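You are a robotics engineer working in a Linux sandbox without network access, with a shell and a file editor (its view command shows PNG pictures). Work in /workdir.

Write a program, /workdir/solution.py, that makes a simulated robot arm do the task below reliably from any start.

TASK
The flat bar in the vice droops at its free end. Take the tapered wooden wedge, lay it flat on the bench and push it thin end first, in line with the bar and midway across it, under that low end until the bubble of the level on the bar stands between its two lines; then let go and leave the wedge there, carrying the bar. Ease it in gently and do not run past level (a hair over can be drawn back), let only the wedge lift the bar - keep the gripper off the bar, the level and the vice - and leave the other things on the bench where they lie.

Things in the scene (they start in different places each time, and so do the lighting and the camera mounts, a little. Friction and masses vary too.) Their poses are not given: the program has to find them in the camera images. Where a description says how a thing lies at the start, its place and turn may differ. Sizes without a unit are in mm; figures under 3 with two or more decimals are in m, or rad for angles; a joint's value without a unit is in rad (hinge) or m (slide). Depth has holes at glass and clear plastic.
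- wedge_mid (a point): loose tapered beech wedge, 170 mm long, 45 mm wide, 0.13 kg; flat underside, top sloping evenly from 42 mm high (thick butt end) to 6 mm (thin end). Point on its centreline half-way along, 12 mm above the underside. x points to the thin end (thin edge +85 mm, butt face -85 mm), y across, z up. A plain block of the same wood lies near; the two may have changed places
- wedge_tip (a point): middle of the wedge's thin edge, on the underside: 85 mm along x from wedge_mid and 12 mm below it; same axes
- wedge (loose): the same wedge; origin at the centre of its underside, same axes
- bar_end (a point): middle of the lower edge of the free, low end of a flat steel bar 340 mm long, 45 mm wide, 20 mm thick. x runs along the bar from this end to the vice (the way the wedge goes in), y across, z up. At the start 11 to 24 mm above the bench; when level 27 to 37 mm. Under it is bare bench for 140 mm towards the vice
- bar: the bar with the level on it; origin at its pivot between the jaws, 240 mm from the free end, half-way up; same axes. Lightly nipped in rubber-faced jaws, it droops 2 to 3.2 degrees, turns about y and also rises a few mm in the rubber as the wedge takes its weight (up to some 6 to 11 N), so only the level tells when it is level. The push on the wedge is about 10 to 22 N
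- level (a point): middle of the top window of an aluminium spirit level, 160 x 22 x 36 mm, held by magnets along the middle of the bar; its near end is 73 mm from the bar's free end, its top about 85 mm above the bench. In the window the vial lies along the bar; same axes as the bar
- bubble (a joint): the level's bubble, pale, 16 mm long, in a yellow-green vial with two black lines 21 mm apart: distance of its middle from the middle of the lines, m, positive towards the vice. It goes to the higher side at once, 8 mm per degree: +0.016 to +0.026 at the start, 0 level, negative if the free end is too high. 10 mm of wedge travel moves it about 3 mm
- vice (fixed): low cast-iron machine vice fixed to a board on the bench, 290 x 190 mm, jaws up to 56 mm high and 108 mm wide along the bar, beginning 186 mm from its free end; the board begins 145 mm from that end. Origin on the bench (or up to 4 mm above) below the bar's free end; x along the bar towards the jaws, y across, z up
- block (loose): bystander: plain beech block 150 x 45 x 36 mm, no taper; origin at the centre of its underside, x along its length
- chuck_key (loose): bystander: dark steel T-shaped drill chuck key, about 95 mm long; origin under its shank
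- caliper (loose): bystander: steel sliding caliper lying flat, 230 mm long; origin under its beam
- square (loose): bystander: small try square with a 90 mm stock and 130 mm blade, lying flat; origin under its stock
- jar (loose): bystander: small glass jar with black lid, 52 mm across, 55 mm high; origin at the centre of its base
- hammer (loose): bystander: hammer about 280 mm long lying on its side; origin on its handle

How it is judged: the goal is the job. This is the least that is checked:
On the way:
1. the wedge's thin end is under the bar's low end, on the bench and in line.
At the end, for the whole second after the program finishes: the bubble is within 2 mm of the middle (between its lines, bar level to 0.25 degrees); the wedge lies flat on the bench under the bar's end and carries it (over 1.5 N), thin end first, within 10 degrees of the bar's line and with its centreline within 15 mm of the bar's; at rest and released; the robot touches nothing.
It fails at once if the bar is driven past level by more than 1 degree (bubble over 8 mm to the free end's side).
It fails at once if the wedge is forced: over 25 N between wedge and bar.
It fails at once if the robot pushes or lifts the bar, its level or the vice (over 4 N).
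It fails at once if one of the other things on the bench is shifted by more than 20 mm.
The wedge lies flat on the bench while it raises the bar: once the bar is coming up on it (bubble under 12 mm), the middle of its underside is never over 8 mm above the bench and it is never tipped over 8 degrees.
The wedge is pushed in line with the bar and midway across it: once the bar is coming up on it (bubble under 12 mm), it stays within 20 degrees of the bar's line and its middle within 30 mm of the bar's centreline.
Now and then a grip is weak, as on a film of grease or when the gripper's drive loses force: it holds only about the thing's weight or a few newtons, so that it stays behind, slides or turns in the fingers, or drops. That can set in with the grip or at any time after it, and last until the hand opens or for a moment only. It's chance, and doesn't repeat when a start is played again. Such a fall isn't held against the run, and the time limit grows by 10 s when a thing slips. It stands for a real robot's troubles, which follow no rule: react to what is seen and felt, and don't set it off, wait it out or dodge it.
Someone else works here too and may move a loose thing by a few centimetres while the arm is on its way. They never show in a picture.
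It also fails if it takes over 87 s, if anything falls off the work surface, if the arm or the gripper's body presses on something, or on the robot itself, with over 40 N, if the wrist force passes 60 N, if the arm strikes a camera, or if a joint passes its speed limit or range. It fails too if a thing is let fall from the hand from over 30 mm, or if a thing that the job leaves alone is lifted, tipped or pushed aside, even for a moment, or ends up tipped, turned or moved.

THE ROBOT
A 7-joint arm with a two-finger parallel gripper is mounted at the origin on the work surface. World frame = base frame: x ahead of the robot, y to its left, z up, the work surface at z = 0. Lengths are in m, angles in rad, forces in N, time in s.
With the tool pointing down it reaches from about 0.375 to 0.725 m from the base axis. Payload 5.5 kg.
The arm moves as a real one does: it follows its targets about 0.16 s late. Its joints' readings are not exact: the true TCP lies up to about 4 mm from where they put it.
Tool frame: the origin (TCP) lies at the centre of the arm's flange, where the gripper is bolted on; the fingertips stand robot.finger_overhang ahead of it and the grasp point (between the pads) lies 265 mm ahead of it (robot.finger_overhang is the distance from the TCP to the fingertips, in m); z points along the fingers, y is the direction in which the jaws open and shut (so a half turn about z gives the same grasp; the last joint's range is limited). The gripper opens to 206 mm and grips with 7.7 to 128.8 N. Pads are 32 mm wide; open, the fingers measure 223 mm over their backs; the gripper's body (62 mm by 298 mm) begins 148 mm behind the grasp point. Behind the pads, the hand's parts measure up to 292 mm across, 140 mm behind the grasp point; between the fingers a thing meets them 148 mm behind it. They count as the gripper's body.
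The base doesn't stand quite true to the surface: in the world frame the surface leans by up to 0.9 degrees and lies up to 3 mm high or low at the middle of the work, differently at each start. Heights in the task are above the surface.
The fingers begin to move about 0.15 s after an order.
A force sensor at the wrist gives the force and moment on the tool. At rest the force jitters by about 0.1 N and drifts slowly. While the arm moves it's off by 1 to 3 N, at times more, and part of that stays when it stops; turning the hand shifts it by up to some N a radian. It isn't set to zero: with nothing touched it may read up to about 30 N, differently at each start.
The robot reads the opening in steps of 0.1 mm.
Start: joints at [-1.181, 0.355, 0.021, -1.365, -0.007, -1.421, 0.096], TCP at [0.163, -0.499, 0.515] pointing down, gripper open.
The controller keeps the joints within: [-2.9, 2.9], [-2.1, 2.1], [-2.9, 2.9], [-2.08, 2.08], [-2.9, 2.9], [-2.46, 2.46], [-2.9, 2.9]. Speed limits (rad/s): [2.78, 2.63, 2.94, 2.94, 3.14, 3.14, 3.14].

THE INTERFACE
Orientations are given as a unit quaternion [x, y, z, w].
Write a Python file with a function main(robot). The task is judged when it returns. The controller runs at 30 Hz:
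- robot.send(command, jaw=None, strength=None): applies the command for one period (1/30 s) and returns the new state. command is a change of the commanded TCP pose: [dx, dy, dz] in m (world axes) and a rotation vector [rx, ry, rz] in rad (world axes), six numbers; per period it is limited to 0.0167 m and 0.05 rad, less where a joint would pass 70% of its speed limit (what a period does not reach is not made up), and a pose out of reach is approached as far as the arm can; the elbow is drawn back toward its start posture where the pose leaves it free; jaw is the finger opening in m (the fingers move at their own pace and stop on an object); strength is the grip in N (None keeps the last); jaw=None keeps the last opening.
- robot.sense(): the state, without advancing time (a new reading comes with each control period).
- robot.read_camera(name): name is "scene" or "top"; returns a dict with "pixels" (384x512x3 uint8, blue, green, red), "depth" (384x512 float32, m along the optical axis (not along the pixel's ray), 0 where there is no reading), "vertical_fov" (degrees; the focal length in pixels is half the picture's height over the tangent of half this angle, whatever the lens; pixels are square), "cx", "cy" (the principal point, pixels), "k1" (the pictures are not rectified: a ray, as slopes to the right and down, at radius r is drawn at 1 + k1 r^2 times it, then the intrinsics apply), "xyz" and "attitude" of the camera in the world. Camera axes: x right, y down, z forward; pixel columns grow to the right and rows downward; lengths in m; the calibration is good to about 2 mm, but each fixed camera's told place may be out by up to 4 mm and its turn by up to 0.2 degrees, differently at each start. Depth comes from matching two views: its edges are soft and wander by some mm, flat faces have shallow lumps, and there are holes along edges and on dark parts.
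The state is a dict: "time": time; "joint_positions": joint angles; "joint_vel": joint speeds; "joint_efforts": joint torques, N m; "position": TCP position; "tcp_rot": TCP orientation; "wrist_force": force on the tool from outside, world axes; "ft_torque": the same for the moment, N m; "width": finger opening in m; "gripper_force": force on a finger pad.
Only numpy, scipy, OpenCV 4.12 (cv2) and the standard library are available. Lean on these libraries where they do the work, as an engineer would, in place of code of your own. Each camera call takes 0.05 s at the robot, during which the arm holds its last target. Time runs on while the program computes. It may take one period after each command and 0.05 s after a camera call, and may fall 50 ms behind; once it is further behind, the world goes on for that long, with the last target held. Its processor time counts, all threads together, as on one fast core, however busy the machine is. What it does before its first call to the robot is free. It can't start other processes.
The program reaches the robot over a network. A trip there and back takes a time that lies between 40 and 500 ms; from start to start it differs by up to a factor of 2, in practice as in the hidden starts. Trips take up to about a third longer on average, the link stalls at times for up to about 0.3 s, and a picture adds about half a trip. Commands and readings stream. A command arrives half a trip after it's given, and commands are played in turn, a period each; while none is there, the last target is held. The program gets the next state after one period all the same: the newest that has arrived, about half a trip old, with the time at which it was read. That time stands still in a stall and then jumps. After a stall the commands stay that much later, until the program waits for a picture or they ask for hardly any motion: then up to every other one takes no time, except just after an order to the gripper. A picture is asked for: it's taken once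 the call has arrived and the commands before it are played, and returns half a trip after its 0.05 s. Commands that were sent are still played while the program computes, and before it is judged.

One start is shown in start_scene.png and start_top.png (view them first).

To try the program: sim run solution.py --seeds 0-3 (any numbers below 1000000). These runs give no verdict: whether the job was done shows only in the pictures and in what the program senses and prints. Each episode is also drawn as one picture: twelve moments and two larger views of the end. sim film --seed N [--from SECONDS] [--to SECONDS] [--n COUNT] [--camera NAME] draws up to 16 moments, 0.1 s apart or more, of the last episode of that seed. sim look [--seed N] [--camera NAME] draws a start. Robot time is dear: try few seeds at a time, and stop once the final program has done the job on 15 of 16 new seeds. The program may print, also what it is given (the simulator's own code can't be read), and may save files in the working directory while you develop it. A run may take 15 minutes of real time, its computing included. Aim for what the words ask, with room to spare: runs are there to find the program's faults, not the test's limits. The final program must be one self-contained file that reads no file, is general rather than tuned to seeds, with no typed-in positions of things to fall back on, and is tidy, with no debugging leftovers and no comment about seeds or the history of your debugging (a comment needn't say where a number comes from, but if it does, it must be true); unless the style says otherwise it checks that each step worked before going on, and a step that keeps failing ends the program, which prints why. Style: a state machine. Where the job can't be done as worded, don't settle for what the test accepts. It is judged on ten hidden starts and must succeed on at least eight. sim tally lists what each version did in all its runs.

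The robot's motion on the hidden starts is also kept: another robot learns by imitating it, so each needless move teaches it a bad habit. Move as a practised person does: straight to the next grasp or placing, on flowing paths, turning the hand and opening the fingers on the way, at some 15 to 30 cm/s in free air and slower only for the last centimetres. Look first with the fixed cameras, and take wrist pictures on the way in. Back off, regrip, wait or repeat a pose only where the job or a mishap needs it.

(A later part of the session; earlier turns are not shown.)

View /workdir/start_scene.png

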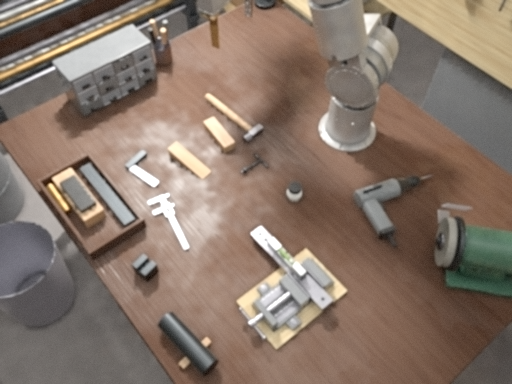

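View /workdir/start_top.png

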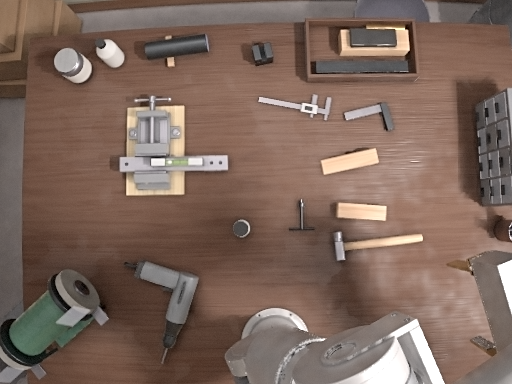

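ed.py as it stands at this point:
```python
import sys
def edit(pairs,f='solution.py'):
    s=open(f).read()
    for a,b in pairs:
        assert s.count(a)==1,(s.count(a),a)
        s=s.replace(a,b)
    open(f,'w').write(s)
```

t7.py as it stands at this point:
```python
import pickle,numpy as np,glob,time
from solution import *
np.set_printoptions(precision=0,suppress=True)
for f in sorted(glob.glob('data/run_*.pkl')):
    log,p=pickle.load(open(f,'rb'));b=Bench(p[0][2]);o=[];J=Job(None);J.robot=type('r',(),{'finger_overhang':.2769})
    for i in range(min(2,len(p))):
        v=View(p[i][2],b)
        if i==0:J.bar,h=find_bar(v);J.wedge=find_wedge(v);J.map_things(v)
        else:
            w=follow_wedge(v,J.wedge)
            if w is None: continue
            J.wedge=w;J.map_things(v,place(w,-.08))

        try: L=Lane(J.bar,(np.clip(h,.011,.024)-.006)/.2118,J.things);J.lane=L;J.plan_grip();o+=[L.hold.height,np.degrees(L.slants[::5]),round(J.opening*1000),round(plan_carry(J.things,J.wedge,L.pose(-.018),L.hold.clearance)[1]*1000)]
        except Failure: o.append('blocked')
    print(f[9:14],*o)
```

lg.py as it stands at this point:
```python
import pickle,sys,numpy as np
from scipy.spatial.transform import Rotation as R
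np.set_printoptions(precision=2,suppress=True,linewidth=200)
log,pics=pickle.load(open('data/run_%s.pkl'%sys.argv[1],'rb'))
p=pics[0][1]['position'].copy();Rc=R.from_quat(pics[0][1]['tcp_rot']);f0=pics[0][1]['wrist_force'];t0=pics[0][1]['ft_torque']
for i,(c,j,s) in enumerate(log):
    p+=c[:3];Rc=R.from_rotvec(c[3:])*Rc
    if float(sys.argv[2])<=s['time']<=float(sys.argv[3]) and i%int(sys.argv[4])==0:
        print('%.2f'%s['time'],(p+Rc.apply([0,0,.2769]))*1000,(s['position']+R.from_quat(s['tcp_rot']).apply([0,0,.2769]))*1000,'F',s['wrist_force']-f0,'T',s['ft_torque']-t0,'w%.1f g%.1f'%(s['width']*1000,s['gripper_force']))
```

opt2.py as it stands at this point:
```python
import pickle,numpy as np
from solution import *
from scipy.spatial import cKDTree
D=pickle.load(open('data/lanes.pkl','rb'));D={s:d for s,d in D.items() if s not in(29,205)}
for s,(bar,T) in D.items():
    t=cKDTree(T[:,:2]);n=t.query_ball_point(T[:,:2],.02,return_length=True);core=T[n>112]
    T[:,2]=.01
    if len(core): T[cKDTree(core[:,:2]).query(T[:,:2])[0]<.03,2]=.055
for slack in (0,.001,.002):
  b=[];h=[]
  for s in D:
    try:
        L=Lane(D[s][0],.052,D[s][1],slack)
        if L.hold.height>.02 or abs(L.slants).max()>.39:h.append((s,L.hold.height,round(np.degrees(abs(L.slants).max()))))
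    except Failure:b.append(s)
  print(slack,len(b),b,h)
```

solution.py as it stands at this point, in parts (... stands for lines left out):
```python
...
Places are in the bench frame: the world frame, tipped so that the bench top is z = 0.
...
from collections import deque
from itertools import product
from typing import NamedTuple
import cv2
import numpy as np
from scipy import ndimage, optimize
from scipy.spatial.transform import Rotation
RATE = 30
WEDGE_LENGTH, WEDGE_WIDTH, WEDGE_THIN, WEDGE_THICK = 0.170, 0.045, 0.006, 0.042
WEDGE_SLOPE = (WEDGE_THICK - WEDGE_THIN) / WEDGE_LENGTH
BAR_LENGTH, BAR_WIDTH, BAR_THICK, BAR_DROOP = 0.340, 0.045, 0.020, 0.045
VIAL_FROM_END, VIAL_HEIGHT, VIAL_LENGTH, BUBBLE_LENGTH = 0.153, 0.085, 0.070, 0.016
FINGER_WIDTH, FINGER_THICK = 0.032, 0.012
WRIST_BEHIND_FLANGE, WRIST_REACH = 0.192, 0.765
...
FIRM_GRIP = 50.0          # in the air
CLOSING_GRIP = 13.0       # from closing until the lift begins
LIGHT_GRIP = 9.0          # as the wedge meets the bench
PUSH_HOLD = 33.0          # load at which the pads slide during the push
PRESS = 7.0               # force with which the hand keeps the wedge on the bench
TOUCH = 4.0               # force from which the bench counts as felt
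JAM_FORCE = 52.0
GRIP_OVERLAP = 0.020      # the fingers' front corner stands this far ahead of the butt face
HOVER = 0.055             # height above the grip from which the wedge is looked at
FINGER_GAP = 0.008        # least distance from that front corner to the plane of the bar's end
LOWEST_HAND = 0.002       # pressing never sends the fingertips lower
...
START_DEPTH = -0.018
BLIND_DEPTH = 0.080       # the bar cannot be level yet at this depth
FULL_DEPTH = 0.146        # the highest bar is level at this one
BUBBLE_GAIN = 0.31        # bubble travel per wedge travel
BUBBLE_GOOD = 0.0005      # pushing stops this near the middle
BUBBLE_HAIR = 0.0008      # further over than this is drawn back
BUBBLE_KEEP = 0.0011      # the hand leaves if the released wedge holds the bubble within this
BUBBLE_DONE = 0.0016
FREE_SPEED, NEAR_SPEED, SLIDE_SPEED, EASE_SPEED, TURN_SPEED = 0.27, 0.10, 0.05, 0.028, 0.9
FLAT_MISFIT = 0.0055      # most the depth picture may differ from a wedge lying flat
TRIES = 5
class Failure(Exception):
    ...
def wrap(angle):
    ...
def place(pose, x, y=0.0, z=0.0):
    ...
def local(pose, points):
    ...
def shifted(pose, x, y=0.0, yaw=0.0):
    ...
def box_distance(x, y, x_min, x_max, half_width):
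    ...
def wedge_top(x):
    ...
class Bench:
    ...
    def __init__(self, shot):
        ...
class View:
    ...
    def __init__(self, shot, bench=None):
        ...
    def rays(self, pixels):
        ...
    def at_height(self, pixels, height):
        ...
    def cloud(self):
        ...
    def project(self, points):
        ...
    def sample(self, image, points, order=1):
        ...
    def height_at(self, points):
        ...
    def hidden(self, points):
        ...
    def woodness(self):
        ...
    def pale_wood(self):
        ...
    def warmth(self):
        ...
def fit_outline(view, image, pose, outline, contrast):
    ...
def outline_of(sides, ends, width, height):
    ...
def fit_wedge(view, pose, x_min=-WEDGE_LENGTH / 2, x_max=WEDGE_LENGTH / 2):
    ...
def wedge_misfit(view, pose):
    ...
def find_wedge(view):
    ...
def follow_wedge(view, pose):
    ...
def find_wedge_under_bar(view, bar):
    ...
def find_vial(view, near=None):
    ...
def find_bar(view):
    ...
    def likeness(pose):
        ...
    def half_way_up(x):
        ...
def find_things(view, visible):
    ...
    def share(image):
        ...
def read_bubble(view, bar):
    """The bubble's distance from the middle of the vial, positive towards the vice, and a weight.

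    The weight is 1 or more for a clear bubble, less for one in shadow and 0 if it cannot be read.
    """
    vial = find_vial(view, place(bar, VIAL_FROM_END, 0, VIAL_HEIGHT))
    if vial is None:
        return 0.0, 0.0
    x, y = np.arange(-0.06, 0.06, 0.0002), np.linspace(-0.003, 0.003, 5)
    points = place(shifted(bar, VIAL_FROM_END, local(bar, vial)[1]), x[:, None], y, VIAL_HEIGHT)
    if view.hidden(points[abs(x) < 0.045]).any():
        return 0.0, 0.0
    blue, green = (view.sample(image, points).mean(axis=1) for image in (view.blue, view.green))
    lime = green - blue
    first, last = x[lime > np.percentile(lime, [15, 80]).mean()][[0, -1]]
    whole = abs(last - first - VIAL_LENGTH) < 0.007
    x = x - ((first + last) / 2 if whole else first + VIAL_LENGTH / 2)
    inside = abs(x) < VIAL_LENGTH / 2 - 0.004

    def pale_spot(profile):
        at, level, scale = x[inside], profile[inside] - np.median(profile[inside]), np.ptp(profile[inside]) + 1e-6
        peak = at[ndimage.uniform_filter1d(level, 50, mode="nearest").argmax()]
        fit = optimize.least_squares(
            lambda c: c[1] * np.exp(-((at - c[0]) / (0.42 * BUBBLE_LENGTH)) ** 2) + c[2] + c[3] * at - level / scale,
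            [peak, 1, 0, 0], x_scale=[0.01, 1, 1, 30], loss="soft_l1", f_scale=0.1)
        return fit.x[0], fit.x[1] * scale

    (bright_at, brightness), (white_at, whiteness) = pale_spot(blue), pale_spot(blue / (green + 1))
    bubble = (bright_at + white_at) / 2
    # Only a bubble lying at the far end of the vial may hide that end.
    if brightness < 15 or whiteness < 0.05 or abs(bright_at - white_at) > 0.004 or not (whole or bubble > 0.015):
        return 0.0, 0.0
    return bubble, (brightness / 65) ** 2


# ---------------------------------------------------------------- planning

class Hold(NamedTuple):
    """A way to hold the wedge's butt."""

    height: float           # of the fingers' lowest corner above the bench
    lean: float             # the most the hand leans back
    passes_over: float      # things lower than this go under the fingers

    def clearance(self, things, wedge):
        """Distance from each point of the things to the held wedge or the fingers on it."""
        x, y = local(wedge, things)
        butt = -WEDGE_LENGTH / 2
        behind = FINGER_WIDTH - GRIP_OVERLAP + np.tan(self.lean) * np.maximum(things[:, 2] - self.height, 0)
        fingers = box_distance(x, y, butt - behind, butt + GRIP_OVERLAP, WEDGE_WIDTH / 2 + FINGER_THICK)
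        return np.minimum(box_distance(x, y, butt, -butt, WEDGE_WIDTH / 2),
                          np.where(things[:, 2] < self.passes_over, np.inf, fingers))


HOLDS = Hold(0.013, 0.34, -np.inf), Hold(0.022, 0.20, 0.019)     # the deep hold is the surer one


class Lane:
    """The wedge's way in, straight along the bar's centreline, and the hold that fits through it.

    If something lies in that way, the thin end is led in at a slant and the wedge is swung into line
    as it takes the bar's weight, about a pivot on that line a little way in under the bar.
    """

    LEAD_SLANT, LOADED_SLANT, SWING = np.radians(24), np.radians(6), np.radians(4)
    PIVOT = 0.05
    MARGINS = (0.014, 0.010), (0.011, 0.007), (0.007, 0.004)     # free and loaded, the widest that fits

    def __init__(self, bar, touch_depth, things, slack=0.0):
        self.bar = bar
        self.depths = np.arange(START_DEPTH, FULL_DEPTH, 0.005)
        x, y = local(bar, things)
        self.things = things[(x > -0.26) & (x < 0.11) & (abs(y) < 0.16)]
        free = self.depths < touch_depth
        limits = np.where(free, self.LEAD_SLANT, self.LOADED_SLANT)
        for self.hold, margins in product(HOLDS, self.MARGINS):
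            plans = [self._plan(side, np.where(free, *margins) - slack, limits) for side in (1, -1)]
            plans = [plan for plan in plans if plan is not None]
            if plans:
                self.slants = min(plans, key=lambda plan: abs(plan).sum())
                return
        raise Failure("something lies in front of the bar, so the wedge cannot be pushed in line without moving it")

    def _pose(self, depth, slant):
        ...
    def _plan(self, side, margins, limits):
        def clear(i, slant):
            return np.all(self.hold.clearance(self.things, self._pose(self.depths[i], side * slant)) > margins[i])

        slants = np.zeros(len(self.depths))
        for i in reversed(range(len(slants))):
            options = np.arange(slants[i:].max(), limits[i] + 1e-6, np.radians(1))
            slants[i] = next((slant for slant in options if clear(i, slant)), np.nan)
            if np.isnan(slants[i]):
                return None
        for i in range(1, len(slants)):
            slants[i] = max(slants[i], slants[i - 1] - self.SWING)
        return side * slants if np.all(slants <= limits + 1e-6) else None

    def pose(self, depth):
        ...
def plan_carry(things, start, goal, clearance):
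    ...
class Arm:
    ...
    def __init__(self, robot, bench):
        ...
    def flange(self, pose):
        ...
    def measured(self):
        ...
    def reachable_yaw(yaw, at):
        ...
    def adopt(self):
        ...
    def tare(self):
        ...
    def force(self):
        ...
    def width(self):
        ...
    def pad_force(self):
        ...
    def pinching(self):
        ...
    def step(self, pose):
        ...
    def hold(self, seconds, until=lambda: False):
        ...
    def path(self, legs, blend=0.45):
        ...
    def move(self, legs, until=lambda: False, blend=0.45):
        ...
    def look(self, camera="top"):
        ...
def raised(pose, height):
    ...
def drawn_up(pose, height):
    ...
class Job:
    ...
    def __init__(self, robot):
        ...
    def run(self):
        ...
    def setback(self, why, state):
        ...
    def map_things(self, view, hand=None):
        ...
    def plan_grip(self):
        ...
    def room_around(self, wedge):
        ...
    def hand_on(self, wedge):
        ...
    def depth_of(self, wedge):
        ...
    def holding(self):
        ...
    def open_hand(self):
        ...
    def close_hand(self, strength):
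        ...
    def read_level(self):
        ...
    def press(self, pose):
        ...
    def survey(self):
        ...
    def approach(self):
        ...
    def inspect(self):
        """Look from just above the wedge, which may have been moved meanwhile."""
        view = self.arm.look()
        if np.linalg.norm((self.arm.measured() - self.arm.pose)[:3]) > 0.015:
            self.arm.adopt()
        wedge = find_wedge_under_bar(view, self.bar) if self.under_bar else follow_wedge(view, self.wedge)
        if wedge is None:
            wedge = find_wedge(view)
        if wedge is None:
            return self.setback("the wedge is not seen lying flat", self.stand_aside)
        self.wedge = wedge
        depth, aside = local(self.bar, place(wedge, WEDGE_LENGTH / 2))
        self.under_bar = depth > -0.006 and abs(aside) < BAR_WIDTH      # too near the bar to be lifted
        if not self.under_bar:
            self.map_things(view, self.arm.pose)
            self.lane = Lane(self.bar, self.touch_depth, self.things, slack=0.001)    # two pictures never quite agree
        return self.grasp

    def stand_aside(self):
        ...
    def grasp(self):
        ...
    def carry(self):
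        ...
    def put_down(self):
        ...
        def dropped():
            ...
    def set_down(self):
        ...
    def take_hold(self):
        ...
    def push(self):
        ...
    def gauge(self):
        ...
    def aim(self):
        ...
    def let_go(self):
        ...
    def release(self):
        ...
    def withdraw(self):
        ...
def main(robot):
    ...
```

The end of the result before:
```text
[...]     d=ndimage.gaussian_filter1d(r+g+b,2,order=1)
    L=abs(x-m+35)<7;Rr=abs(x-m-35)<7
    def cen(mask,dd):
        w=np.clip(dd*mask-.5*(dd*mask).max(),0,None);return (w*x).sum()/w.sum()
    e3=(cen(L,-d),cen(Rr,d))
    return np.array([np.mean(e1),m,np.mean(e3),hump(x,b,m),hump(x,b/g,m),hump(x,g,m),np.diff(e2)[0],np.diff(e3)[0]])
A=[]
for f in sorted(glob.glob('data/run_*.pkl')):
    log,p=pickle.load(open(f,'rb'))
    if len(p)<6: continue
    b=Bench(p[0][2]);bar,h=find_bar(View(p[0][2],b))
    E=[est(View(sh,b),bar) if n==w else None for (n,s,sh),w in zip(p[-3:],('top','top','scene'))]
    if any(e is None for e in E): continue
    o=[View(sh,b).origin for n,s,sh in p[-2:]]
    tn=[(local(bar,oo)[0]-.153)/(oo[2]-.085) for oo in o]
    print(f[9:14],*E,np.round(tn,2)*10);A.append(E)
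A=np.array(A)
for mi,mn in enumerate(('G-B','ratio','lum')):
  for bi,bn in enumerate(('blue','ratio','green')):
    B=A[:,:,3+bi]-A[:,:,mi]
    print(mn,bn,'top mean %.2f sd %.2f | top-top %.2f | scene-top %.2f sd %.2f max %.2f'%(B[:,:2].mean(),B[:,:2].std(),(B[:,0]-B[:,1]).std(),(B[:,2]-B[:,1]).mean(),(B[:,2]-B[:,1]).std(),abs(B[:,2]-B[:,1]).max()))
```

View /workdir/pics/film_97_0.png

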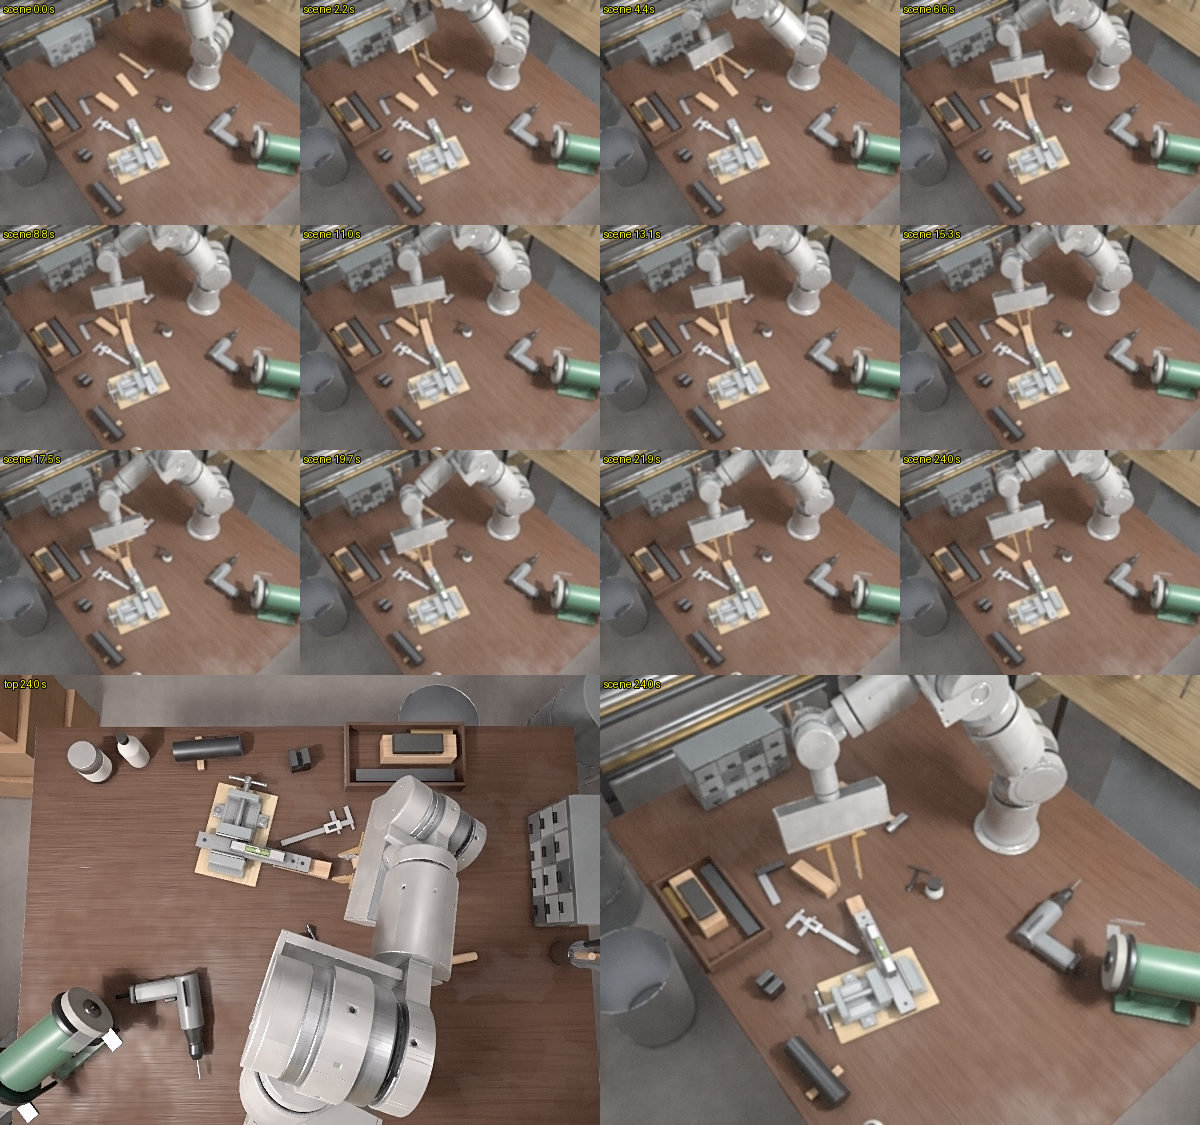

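```bash
cd /workdir && grep -h upsets r1.txt r2.txt | sed 's/.*upsets/upsets/' | sort | uniq | head -30; python lg.py 10057 11.0 13.9 3; python lg.py 10057 3.8 5.6 4
cat > sh.py <<'E'
import pickle,cv2,numpy as np,sys
from solution import *
ims=[]
for k in sys.argv[1:]:
    log,p=pickle.load(open('data/run_%s.pkl'%k,'rb'));b=Bench(p[0][2]);v=View(p[0][2],b);bar,h=find_bar(v)
    tops=[View(s,b) for n,_,s in p if n=='top']
    X,Y=np.meshgrid(np.arange(-560,100)*.0005,np.arange(-240,240)*.0005);P=place(bar,X,Y,.02)
    g=lambda vv:np.dstack([vv.sample(c,P,order=3) for c in(vv.blue,vv.green,vv.red)]).clip(0,255)
    a,c=g(v),g(tops[-1])
    ims.append(np.hstack([a,c,(128+(c-a)*1.5).clip(0,255)]).astype(np.uint8))
cv2.imwrite('m.png',np.vstack(ims))
E
python sh.py 10057 18372 61561
```

View /workdir/m.png

```text
upsets: ['wedge was moved 18 mm at 1.7 s']
upsets: ['wedge was moved 19 mm at 1.7 s']
upsets: ['wedge was moved 24 mm at 1.9 s']
upsets: ['wedge was moved 24 mm at 2.2 s']
upsets: ['wedge was moved 27 mm at 1.8 s']
upsets: ['wedge was moved 27 mm at 2.4 s']
upsets: ['wedge was moved 28 mm at 2.0 s']
upsets: ['wedge was moved 29 mm at 1.7 s']
upsets: ['wedge was moved 30 mm at 2.0 s']
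upsets: ['wedge was moved 30 mm at 2.3 s']
upsets: ['wedge was moved 31 mm at 1.9 s']
upsets: ['wedge was moved 31 mm at 2.1 s']
upsets: ['wedge was moved 31 mm at 2.4 s']
upsets: ['wedge was moved 32 mm at 1.8 s']
upsets: ['wedge was moved 32 mm at 2.3 s']
upsets: ['wedge was moved 34 mm at 1.6 s']
upsets: ['wedge was moved 34 mm at 2.2 s']
11.07 [ 522.12 -176.19   16.42] [ 522.08 -175.92   17.22] F [ 3.25 -2.05  1.11] T [-0.9   0.18 -0.04] w76.6 g0.0
11.18 [ 522.12 -176.19   16.42] [ 522.39 -176.16   17.14] F [ 2.98 -2.25  1.36] T [-0.9   0.2  -0.04] w76.6 g0.0
11.28 [ 522.12 -176.19   16.42] [ 522.41 -176.2    17.08] F [ 3.18 -2.31  1.39] T [-0.88  0.2  -0.04] w64.5 g0.0
11.38 [ 522.12 -176.19   16.42] [ 522.22 -176.4    17.01] F [ 4.06 -1.9   3.66] T [-0.43 -0.18 -0.01] w45.0 g13.9
11.47 [ 522.12 -176.19   16.72] [ 522.05 -176.82   17.  ] F [ 3.5  -1.05  4.68] T [-0.27 -0.09 -0.01] w45.0 g13.0
11.58 [ 522.12 -176.21   18.89] [ 521.88 -177.29   17.  ] F [ 3.71 -0.96  4.61] T [-0.33 -0.07 -0.01] w45.0 g13.0
11.68 [ 522.25 -176.23   24.07] [ 521.8  -177.55   17.  ] F [ 3.8  -1.04  4.93] T [-0.36 -0.05 -0.02] w45.0 g13.0
11.77 [ 522.76 -176.13   29.12] [ 521.75 -177.59   16.98] F [ 3.6  -3.27  7.83] T [-0.64 -0.18 -0.09] w45.0 g13.0
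11.88 [ 523.49 -175.93   29.5 ] [ 521.82 -177.5    16.99] F [ 2.06 -2.97  8.32] T [-0.52  0.19  0.03] w44.7 g50.0
11.98 [ 524.01 -175.74   25.69] [ 520.98 -176.68   17.38] F [ 4.83 -3.4  -0.36] T [-1.28  0.17 -0.11] w44.7 g50.0
12.07 [ 524.13 -175.67   21.89] [ 518.87 -173.66   21.02] F [ 2.78 -0.62 -0.69] T [-1.02  0.4   0.02] w44.7 g50.0
12.18 [ 524.13 -175.65   20.14] [ 521.91 -174.97   26.73] F [ 3.65 -2.06  1.48] T [-1.09  0.26 -0.03] w44.7 g50.0
12.26 [ 524.13 -175.65   19.54] [ 524.89 -176.45   28.29] F [ 4.61 -1.79  0.93] T [-1.19  0.1  -0.12] w44.9 g9.0
12.38 [ 524.13 -175.64   19.43] [ 525.54 -176.14   27.78] F [ 3.24 -1.71  0.32] T [-1.1   0.25 -0.06] w44.9 g9.0
12.47 [ 524.13 -175.64   19.32] [ 525.22 -175.94   25.01] F [ 2.72 -1.39  0.62] T [-1.11  0.28 -0.03] w44.9 g9.0
12.57 [ 524.13 -175.64   18.63] [ 525.61 -176.48   22.33] F [ 3.79 -1.53  0.08] T [-1.15  0.23 -0.06] w44.9 g9.0
12.68 [ 524.13 -175.63   17.83] [ 524.73 -176.33   20.81] F [ 3.16 -2.09 -0.33] T [-1.12  0.28 -0.04] w44.9 g9.0
12.78 [ 524.13 -175.62   17.03] [ 524.12 -176.25   20.19] F [ 3.14 -1.73  0.35] T [-1.11  0.27 -0.03] w44.9 g9.0
12.88 [ 524.13 -175.61   16.23] [ 524.17 -176.38   19.81] F [ 3.28 -1.75  0.45] T [-1.12  0.26 -0.04] w44.9 g9.0
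12.98 [ 524.13 -175.61   15.43] [ 524.27 -176.31   18.93] F [ 3.42 -2.37  0.58] T [-1.14  0.25 -0.06] w44.9 g9.0
13.07 [ 524.13 -175.6    14.63] [ 524.2  -176.02   18.  ] F [ 3.91 -1.81  0.04] T [-1.12  0.25 -0.04] w44.9 g9.0
13.18 [ 524.13 -175.59   13.83] [ 524.03 -175.97   16.98] F [ 1.05 -2.24  9.44] T [-0.27  0.36  0.18] w44.9 g9.0
13.62 [ 524.17 -175.49   13.6 ] [ 524.43 -176.49   14.76] F [ 0.72 -3.98 18.2 ] T [0.11 0.18 0.18] w44.9 g9.0
13.72 [ 524.61 -174.21   13.68] [ 524.44 -176.49   14.71] F [ 0.14 -4.35 20.19] T [0.29 0.23 0.2 ] w45.0 g9.0
13.81 [ 525.8  -170.79   13.8 ] [ 524.43 -176.49   14.72] F [-0.63 -4.22 22.53] T [0.5  0.34 0.27] w44.9 g16.3
3.80 [ 452.14 -324.03   15.25] [ 452.57 -322.61   30.28] F [ 1.91 -0.95  1.83] T [-1.   -0.1  -0.09] w77.0 g0.0
3.92 [ 452.14 -324.02   14.96] [ 452.82 -323.12   22.35] F [ 1.2  -0.26  0.91] T [-1.   -0.11 -0.08] w77.0 g0.0
4.07 [ 452.14 -324.02   14.96] [ 452.72 -323.39   17.16] F [ 1.53 -0.53  2.07] T [-0.98 -0.1  -0.07] w77.0 g0.0
4.21 [ 452.14 -324.02   14.96] [ 452.67 -323.82   15.7 ] F [ 1.71 -0.53  1.7 ] T [-0.97 -0.1  -0.08] w77.0 g0.0
4.34 [ 452.14 -324.02   14.96] [ 452.6  -324.19   15.52] F [ 1.5  -0.62  1.46] T [-0.98 -0.1  -0.08] w70.0 g0.0
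4.47 [ 452.14 -324.02   14.96] [ 452.28 -324.25   15.37] F [ 2.04 -0.94  3.62] T [-0.87 -0.33 -0.17] w45.4 g12.9
4.61 [ 452.14 -324.03   15.68] [ 452.26 -324.24   15.35] F [ 1.43 -1.05  7.68] T [-0.53 -0.12 -0.12] w45.4 g12.9
4.73 [ 452.22 -323.91   20.68] [ 452.37 -324.21   15.31] F [-1.27 -2.46 14.49] T [-0.12  0.71  0.23] w45.4 g12.9
4.88 [ 454.32 -319.73   29.29] [ 452.44 -324.2    15.3 ] F [-2.25 -2.88 17.41] T [0.09 0.95 0.32] w45.4 g12.9
5.01 [ 461.59 -304.99   34.44] [ 452.8  -323.94   15.34] F [ 0.13 -3.19 15.41] T [-0.18  0.21  0.11] w44.9 g49.8
5.12 [ 472.72 -282.34   35.38] [ 452.25 -322.76   18.15] F [-0.03 -0.31 -2.04] T [-1.23 -0.09 -0.07] w44.9 g49.8
5.27 [ 484.44 -258.39   35.61] [ 456.38 -317.13   29.14] F [ 2.33 -4.27  0.93] T [-1.39 -0.06 -0.06] w44.9 g49.8
5.39 [ 496.06 -234.39   35.85] [ 465.24 -299.54   35.03] F [ 1.29 -0.82 -0.24] T [-1.3  -0.07 -0.09] w44.9 g49.8
5.53 [ 507.56 -210.41   36.05] [ 475.6  -273.88   35.71] F [ 2.41 -1.42  1.15] T [-1.2   0.05 -0.06] w44.9 g49.8
```

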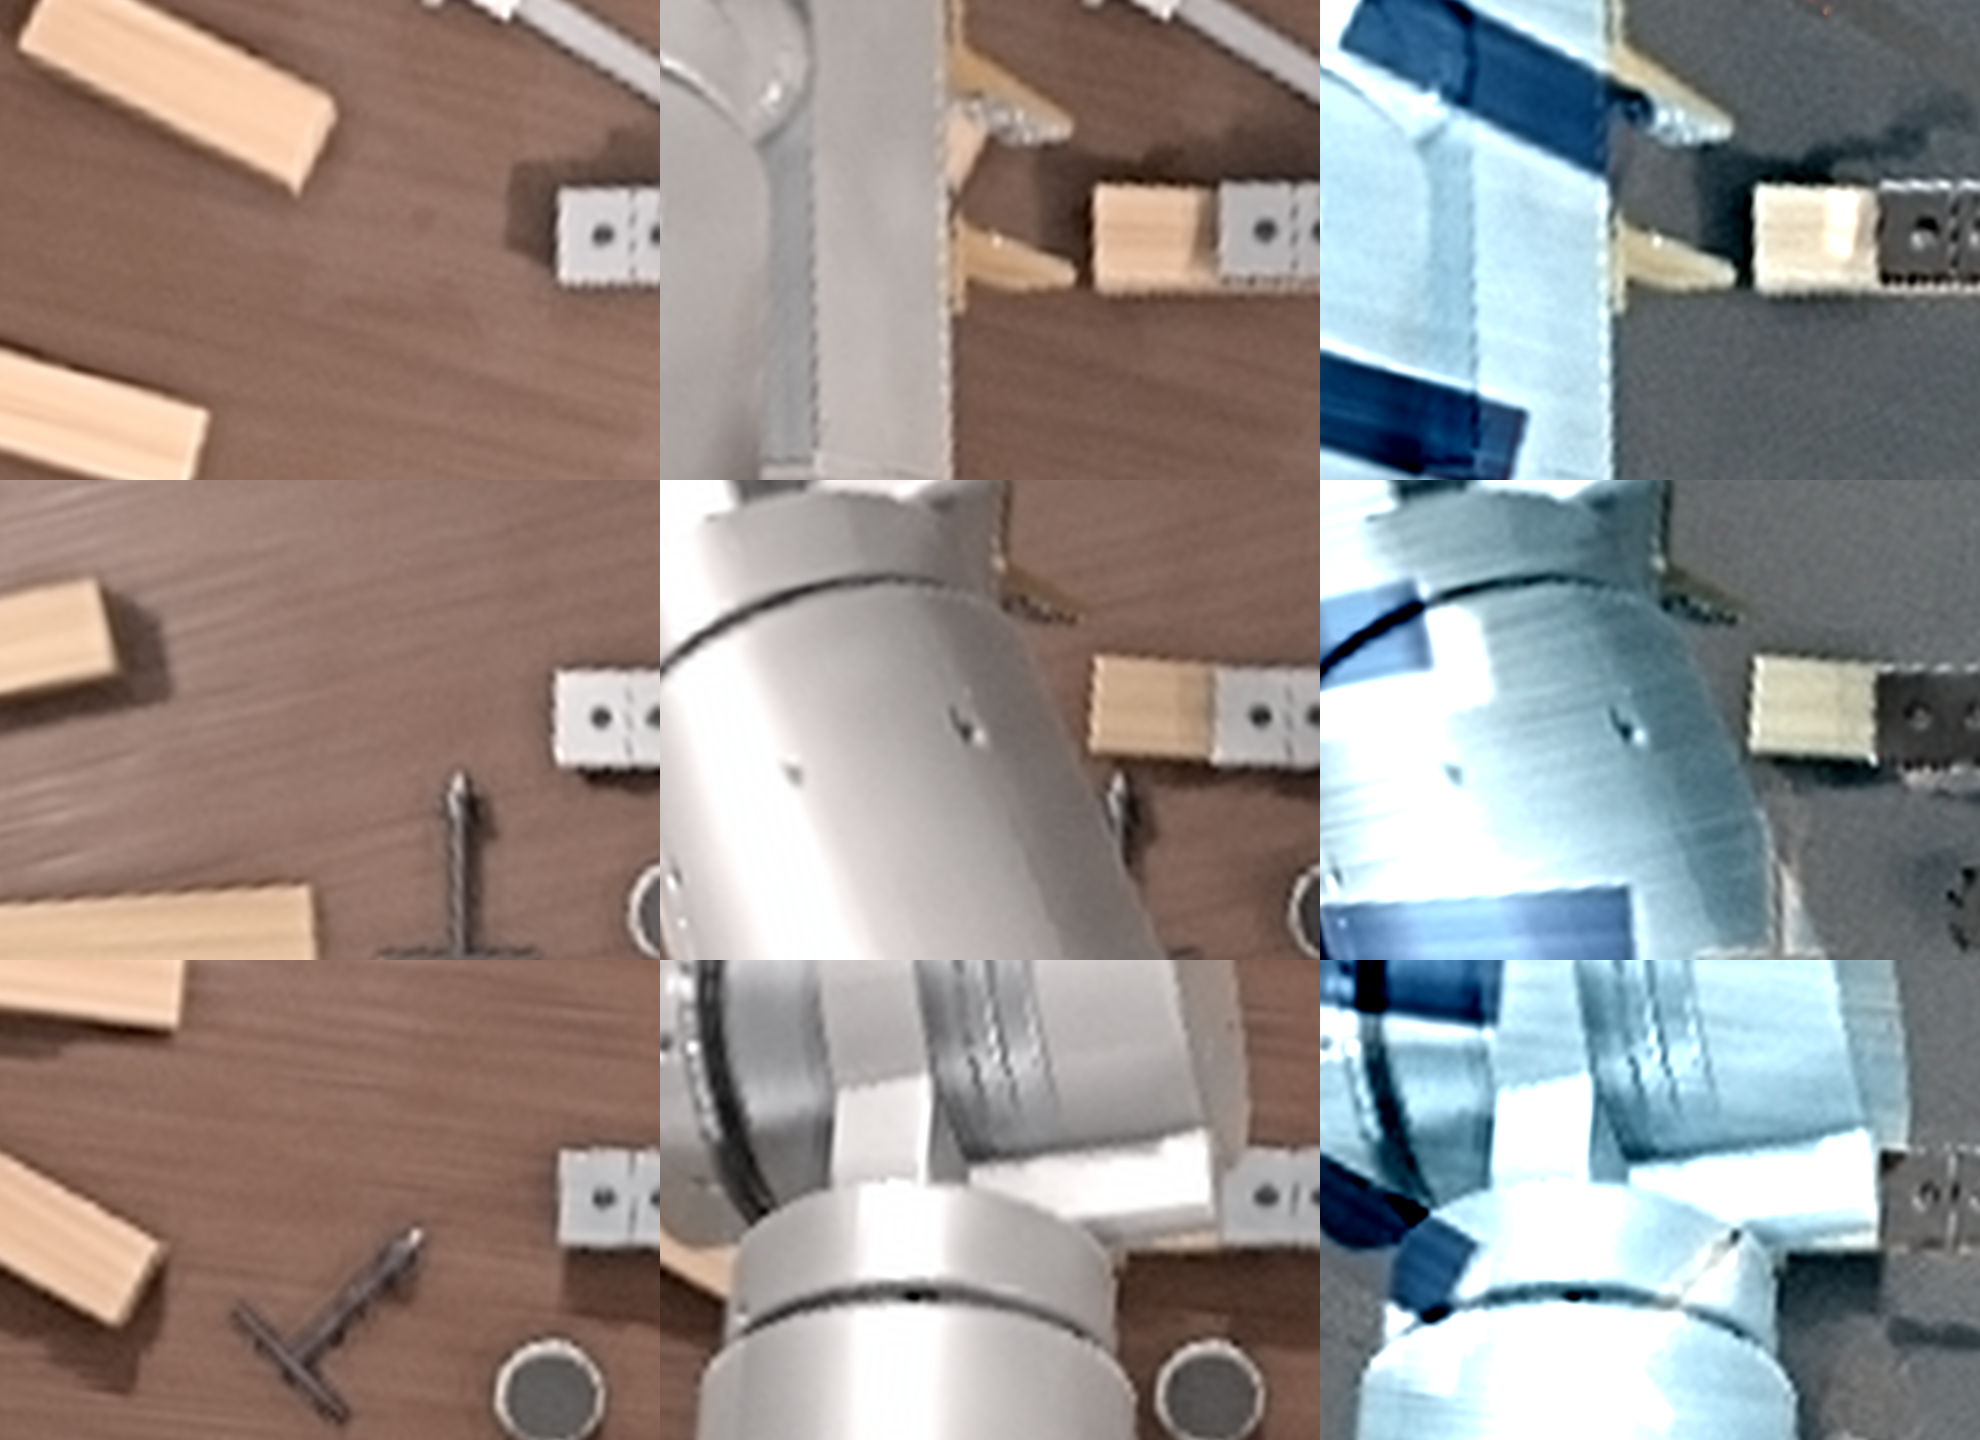

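```bash
cd /workdir && for s in 0 161; do sim look --seed $s --camera scene; done; ls -t pics | head -3; python cl.py 10057:0.036 61561:0.012; cp m.png m2.png
```

View /workdir/m2.png

```text
picture: /workdir/pics/look_241.png
picture: /workdir/pics/look_242.png
look_242.png
look_241.png
film_97_161.png
```

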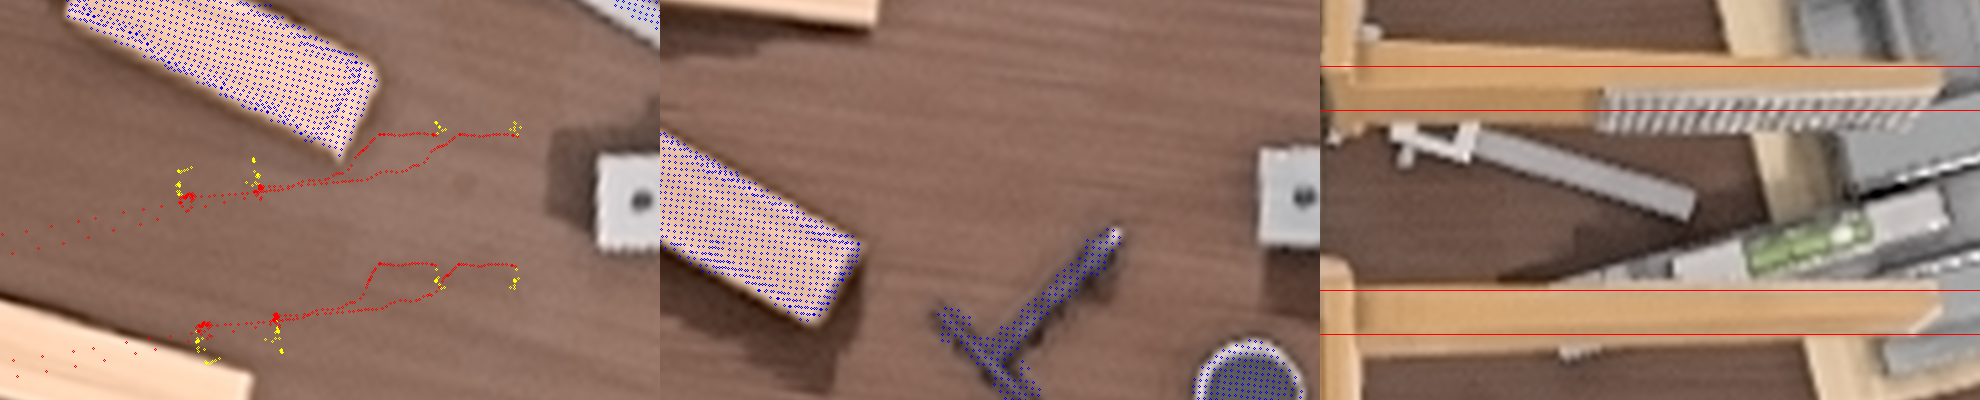

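```bash
cd /workdir && cat > ex.py <<'E'
import pickle,cv2,numpy as np,sys
from solution import *
np.set_printoptions(precision=1,suppress=True,linewidth=200)
for k in sys.argv[1:]:
    log,p=pickle.load(open('data/run_%s.pkl'%k,'rb'));b=Bench(p[0][2]);J=Job(None);v=View(p[0][2],b);bar,h=find_bar(v);J.bar=bar;J.wedge=find_wedge(v);J.map_things(v)
    L=Lane(bar,(np.clip(h,.011,.024)-.006)/.2118,J.things,.001);print(k,L.hold,'touch',(h-.006)/.2118)
    print(' slant',np.degrees(L.slants));print(' plan',np.array([L.hold.clearance(L.things,L.pose(d)).min()*1000 for d in L.depths]))
    A=Arm.__new__(Arm);A.robot=type('r',(),{'finger_overhang':.2769});A.bench=b;o=[]
    for c,j,s in log:
        A.state=s;h=A.measured();w=shifted(h[[0,1,3]],.08)
        d=local(bar,place(w,.085))
        if h[2]<.03 and d[0]>-.03 and abs(d[1])<.04 and s['gripper_force']>1:o.append((d[0]*1000,np.degrees(wrap(w[2]-bar[2])),L.hold.clearance(L.things,w).min()*1000,h[2]*1000))
    o=np.array(o);i=np.searchsorted(np.maximum.accumulate(o[:,0]),L.depths*1000);i=i[i<len(o)]
    print(' ex slant',o[i,1]);print(' ex clear',o[i,2],o[:,2].min());print(' z',o[i,3])
E
python ex.py 10057 18372 61561
python - <<'E'
import pickle,cv2,numpy as np
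r=[]
for k,f in(('10057',241),('61561',242)):
    log,p=pickle.load(open('data/run_%s.pkl'%k,'rb'));a=cv2.imread(f'pics/look_{f}.png');c=p[-1][2]['pixels'];print(a.shape,c.shape)
    d=(128+2*(c.astype(int)-a)).clip(0,255).astype(np.uint8)
    r.append(np.hstack([cv2.resize(i[90:290,130:330],None,fx=3.2,fy=3.2,interpolation=cv2.INTER_CUBIC) for i in(a,c,d)]))
cv2.imwrite('m.png',np.vstack(r))
E
```

View /workdir/m.png

```text
10057 Hold(height=0.013, lean=0.34, passes_over=-inf) touch 0.04068584492180171
 slant [-8. -8. -8. -8. -8. -8. -8. -8. -8. -8. -8. -8. -6. -6. -6. -6. -6. -6. -3. -0. -0. -0. -0. -0. -0. -0. -0. -0. -0. -0. -0. -0. -0.]
 plan [24.7 24.7 24.7 24.7 23.4 21.6 18.  14.9 13.  12.7 12.7 12.7  6.5  6.5  6.5  6.5  6.5  7.5  6.7  9.4 13.  17.3 21.9 26.6 27.1 27.1 27.1 27.1 27.1 27.1 27.1 27.1 27.1]
 ex slant [-6.4 -7.3 -7.2 -7.2 -7.2 -7.2 -7.2 -7.2 -7.2 -7.1 -6.8 -6.5 -6.2 -6.  -5.9 -5.9 -5.5 -4.4 -2.2  0.1  0.3  0.4  0.5  0.6  0.6  0.6]
 ex clear [22.8 21.  21.7 22.1 20.9 18.7 16.1 13.2 11.3 11.3 11.7 10.7  8.6  8.9  9.3  7.2  6.6  4.7  5.8 10.  13.  18.1 22.7 26.9 28.5 29.4] 4.141043651772986
 z [29.6 14.1 13.7 13.7 13.7 13.7 13.7 13.8 13.8 13.8 13.8 14.4 15.5 15.5 15.9 17.  17.3 18.8 15.  13.9 13.9 13.8 13.7 13.3 12.9 13. ]
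18372 Hold(height=0.013, lean=0.34, passes_over=-inf) touch 0.03798920898972093
 slant [6. 6. 6. 6. 6. 6. 6. 6. 6. 6. 6. 6. 6. 6. 6. 6. 6. 6. 6. 6. 6. 6. 6. 6. 6. 6. 6. 6. 6. 6. 6. 2. 0.]
 plan [14.4 16.4 16.4 16.4 16.4 16.4 16.4 16.4 16.4 16.4 16.4 16.4 16.4 16.4 16.4 16.4 16.4 16.4 16.4 16.4 16.4 13.   8.8  5.8  4.4  4.4  4.4  4.4  4.4  4.4  4.4  3.9  8.7]
 ex slant [6.  6.  6.1 6.1 6.1 6.1 6.1 6.1 6.1 6.1 6.  5.1 4.3 4.1 4.  4.  4.  4.  4.  4.  4.  4.  4.  4.  4. ]
 ex clear [14.3 17.6 17.5 17.3 17.5 17.5 17.3 17.2 17.1 17.  17.  15.7 12.8 12.6 13.3 13.  12.9 12.9 12.9 12.9 14.   9.7  6.2  1.6  1.4] 1.3780863341807184
 z [29.6 20.5 20.5 20.5 20.5 20.5 20.5 20.5 20.5 20.5 20.5 20.5 21.  22.3 23.1 23.  22.8 22.3 21.7 21.  19.1 18.9 18.9 18.9 18.9]
61561 Hold(height=0.022, lean=0.2, passes_over=0.019) touch 0.0384930805928595
 slant [7. 7. 7. 7. 7. 7. 7. 7. 7. 7. 7. 7. 5. 5. 5. 5. 5. 5. 5. 5. 5. 5. 5. 5. 4. 0. 0. 0. 0. 0. 0. 0. 0.]
 plan [ 7.5  7.5  7.5  7.5  7.5  7.5  7.5  7.5  7.5  7.5  7.5  7.5  3.1  3.1  3.1  3.1  3.1  3.1  3.1  3.1  3.1  3.1  3.1  3.3  3.9  7.2 12.2 17.2 22.2 27.2 32.2 36.8 36.1]
 ex slant [7.1 7.  7.  7.  7.  7.  7.  7.  7.1 7.1 7.  6.4 5.4 5.1 5.1 5.  5.  5.  5.  5.  5.1 5.1 4.9 4.1 2.3 0.1 0.1]
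 ex clear [ 8.2  8.4  7.8  7.7  7.6  7.5  7.4  7.2  7.   6.8  6.7  5.7  3.   2.   2.   2.   2.   2.   2.   1.9  5.   6.1  5.9  4.6  4.1  8.1 12.4] 1.8239569769940358
 z [22.6 21.2 20.4 20.4 20.4 20.4 20.4 20.4 20.4 20.4 20.4 20.4 20.4 20.4 20.4 20.4 20.4 20.4 20.5 21.5 20.2 20.1 19.3 19.  19.  19.1 19.1]
(384, 512, 3) (384, 512, 3)
(384, 512, 3) (384, 512, 3)
```

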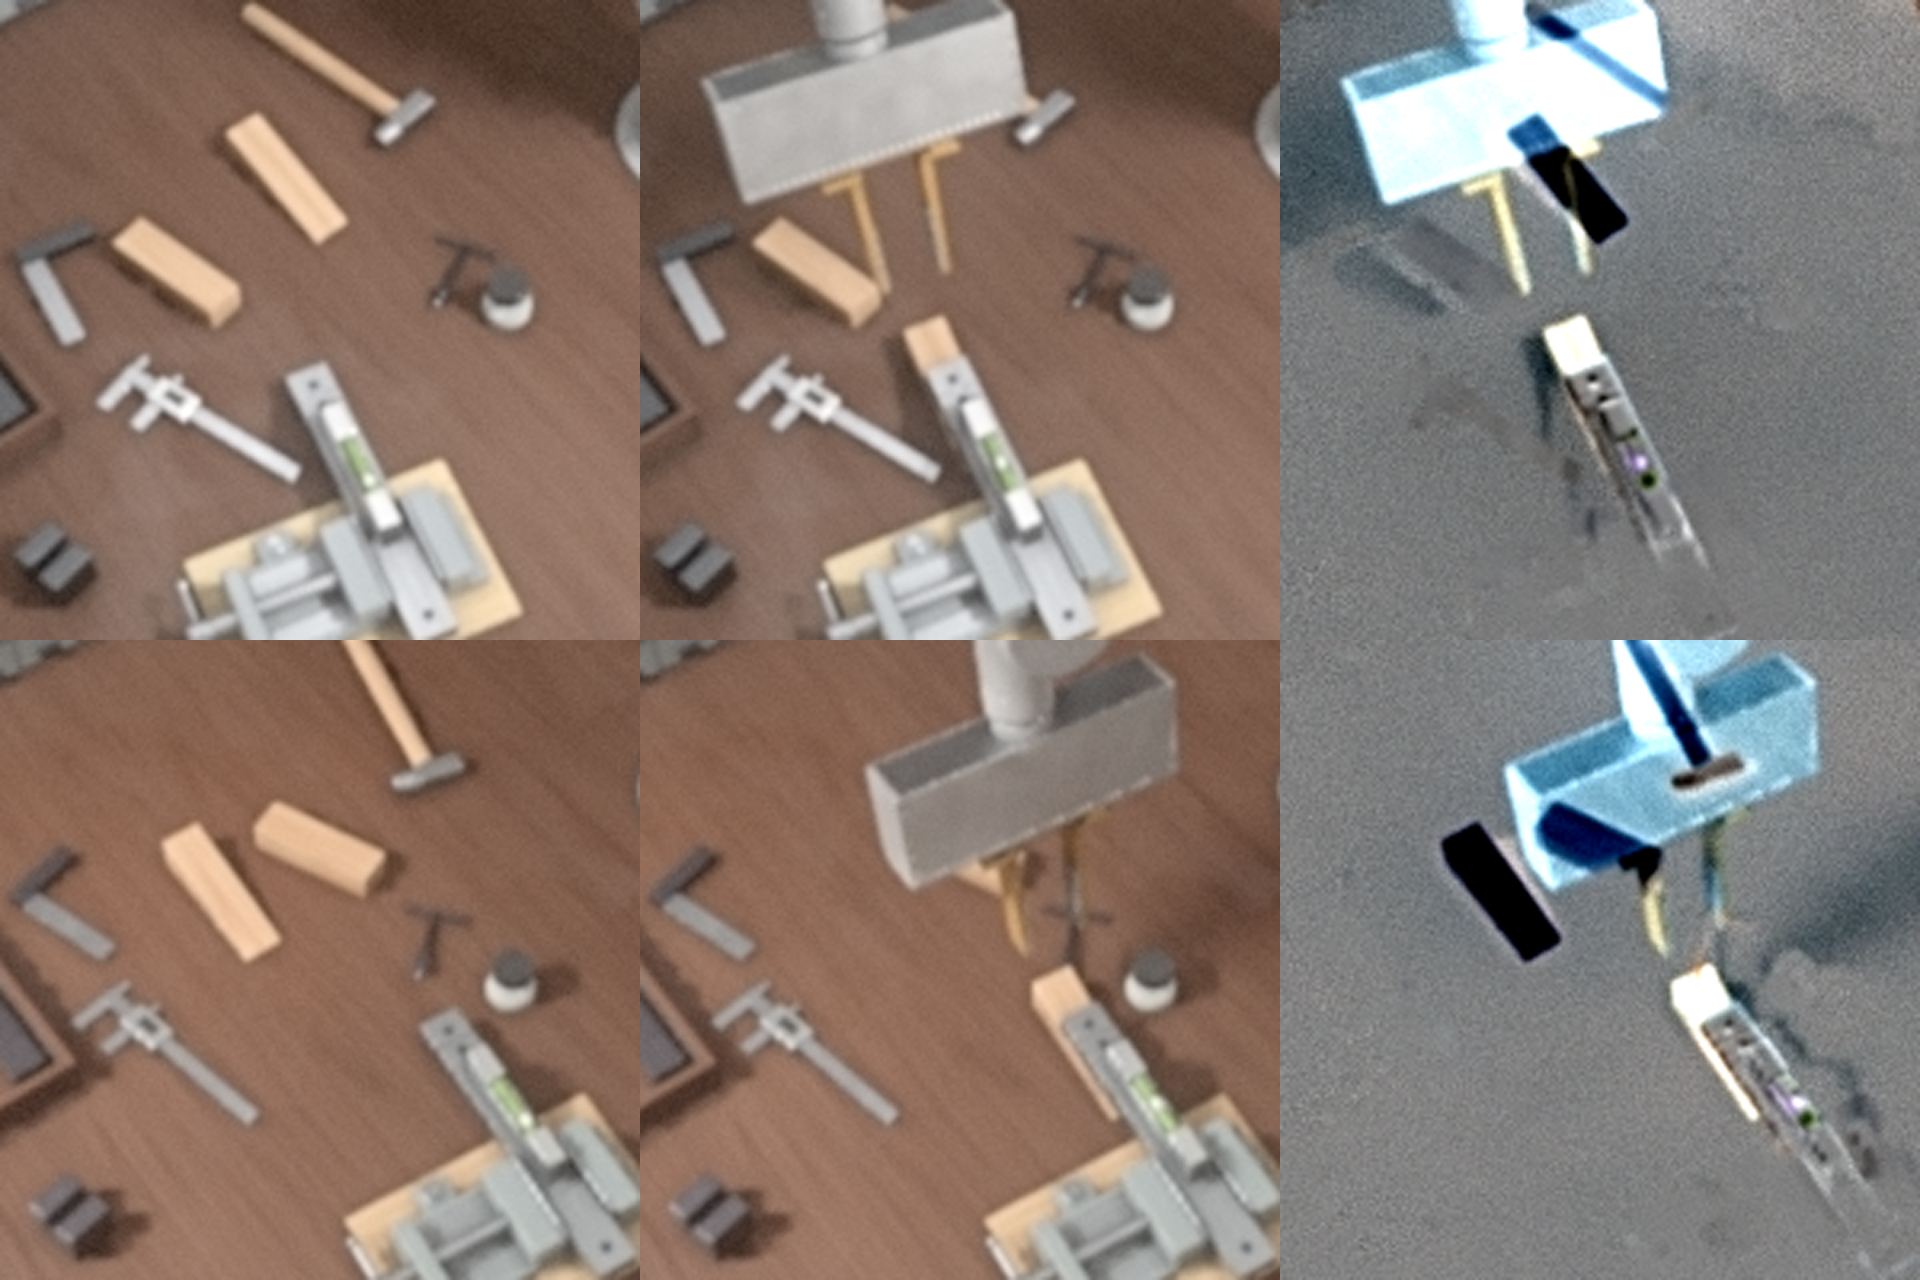

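```bash
cd /workdir && python - <<'E'
from ed import edit
edit([("    MARGINS = (0.014, 0.010), (0.011, 0.007), (0.007, 0.004)     # free and loaded, the widest that fits\n",
"    MARGINS = 0.010, 0.008, 0.007, 0.006, 0.005     # the widest that fits is kept from the things\n    LEAD_MARGIN = 0.004                             # and this much more before the wedge takes the bar\n"),
("def __init__(self, bar, touch_depth, things, slack=0.0):","def __init__(self, bar, touch_depth, things):"),
("for self.hold, margins in product(HOLDS, self.MARGINS):","for margin, self.hold in product(self.MARGINS, HOLDS):"),
("np.where(free, *margins) - slack, limits)","margin + free * self.LEAD_MARGIN, limits)"),
(", slack=0.001)    # two pictures never quite agree",")"),
('''        for i in range(1, len(slants)):
            slants[i] = max(slants[i], slants[i - 1] - self.SWING)
''','''        slants[1:] = np.minimum(slants[:-1], limits[1:])     # swing a step late, as the arm rounds the corner
        for i in range(1, len(slants)):
            slants[i] = max(slants[i], slants[i - 1] - self.SWING)
'''),
])
E
sed -i 's/for slack in (0,.001,.002)/for slack in (0,)/; s/,slack)$/)/' opt2.py; sed -i 's/,J.things,.001)/,J.things)/' ex.py; time python t7.py; python opt2.py
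```

```text
10057 0.013 [-8. -8. -8. -6. -0. -0. -0.] 77 20 0.013 [-8. -8. -8. -6. -0. -0. -0.] 77 20
11348 blocked blocked
18372 0.022 [5. 5. 5. 3. 3. 3. 0.] 77 47 0.022 [7. 7. 7. 5. 5. 5. 0.] 77 45
31270 0.013 [0. 0. 0. 0. 0. 0. 0.] 77 20 0.013 [0. 0. 0. 0. 0. 0. 0.] 77 20
34651 0.022 [-5. -5. -5. -5. -3. -0. -0.] 77 72 0.022 [-5. -5. -5. -5. -3. -0. -0.] 77 73
35403 0.013 [0. 0. 0. 0. 0. 0. 0.] 77 72 0.013 [0. 0. 0. 0. 0. 0. 0.] 77 73
35856 0.013 [-4. -4. -4. -4. -4. -4. -4.] 77 20 0.013 [-2. -2. -2. -2. -2. -2. -2.] 77 20
36482 blocked blocked
36930 blocked blocked
39548 0.013 [0. 0. 0. 0. 0. 0. 0.] 77 44 0.013 [0. 0. 0. 0. 0. 0. 0.] 77 20
41472 blocked blocked
45032 0.013 [0. 0. 0. 0. 0. 0. 0.] 77 20 0.013 [0. 0. 0. 0. 0. 0. 0.] 77 20
48498 0.013 [0. 0. 0. 0. 0. 0. 0.] 70 20 0.013 [0. 0. 0. 0. 0. 0. 0.] 77 20
51257 0.022 [11. 11.  6.  0.  0.  0.  0.] 77 20 0.022 [12. 12.  6.  0.  0.  0.  0.] 77 20
52311 0.013 [0. 0. 0. 0. 0. 0. 0.] 77 20 0.013 [0. 0. 0. 0. 0. 0. 0.] 77 20
56695 blocked blocked
57718 0.013 [0. 0. 0. 0. 0. 0. 0.] 77 20 0.013 [0. 0. 0. 0. 0. 0. 0.] 77 20
60115 0.022 [21. 21. 21. 10.  0.  0.  0.] 77 20 0.022 [21. 21. 21.  8.  0.  0.  0.] 77 20
61561 0.022 [8. 8. 8. 6. 6. 6. 0.] 77 20 0.022 [8. 8. 8. 6. 6. 6. 0.] 77 20
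62938 0.013 [0. 0. 0. 0. 0. 0. 0.] 77 20 0.013 [0. 0. 0. 0. 0. 0. 0.] 77 20
63089 blocked blocked
64714 0.013 [0. 0. 0. 0. 0. 0. 0.] 77 20 0.013 [0. 0. 0. 0. 0. 0. 0.] 77 20
64837 0.013 [8. 8. 7. 0. 0. 0. 0.] 77 71 0.013 [9. 9. 8. 0. 0. 0. 0.] 77 71
67501 blocked blocked
6910. 0.013 [0. 0. 0. 0. 0. 0. 0.] 77 20
77628 0.013 [-11.  -8.  -7.  -5.  -5.  -5.  -5.] 71 20 0.013 [-10.  -8.  -7.  -5.  -5.  -5.  -5.] 68 20
77953 blocked blocked
78059 0.013 [0. 0. 0. 0. 0. 0. 0.] 77 69 0.013 [0. 0. 0. 0. 0. 0. 0.] 77 69
80195 0.013 [1. 1. 1. 1. 0. 0. 0.] 77 20 0.013 [1. 1. 1. 1. 0. 0. 0.] 77 20
83321 blocked
84119 0.013 [0. 0. 0. 0. 0. 0. 0.] 77 20 0.013 [0. 0. 0. 0. 0. 0. 0.] 77 20
0 22 [19, 22, 33, 39, 58, 86, 94, 102, 123, 135, 157, 173, 175, 182, 184, 186, 187, 190, 192, 202, 206, 209] [(20, 0.022, 8), (60, 0.022, 11), (73, 0.022, 7), (136, 0.022, 9), (161, 0.022, 8), (172, 0.022, 8), (199, 0.022, 8)]

real	0m8.149s
user	0m8.307s
sys	0m0.383s
```

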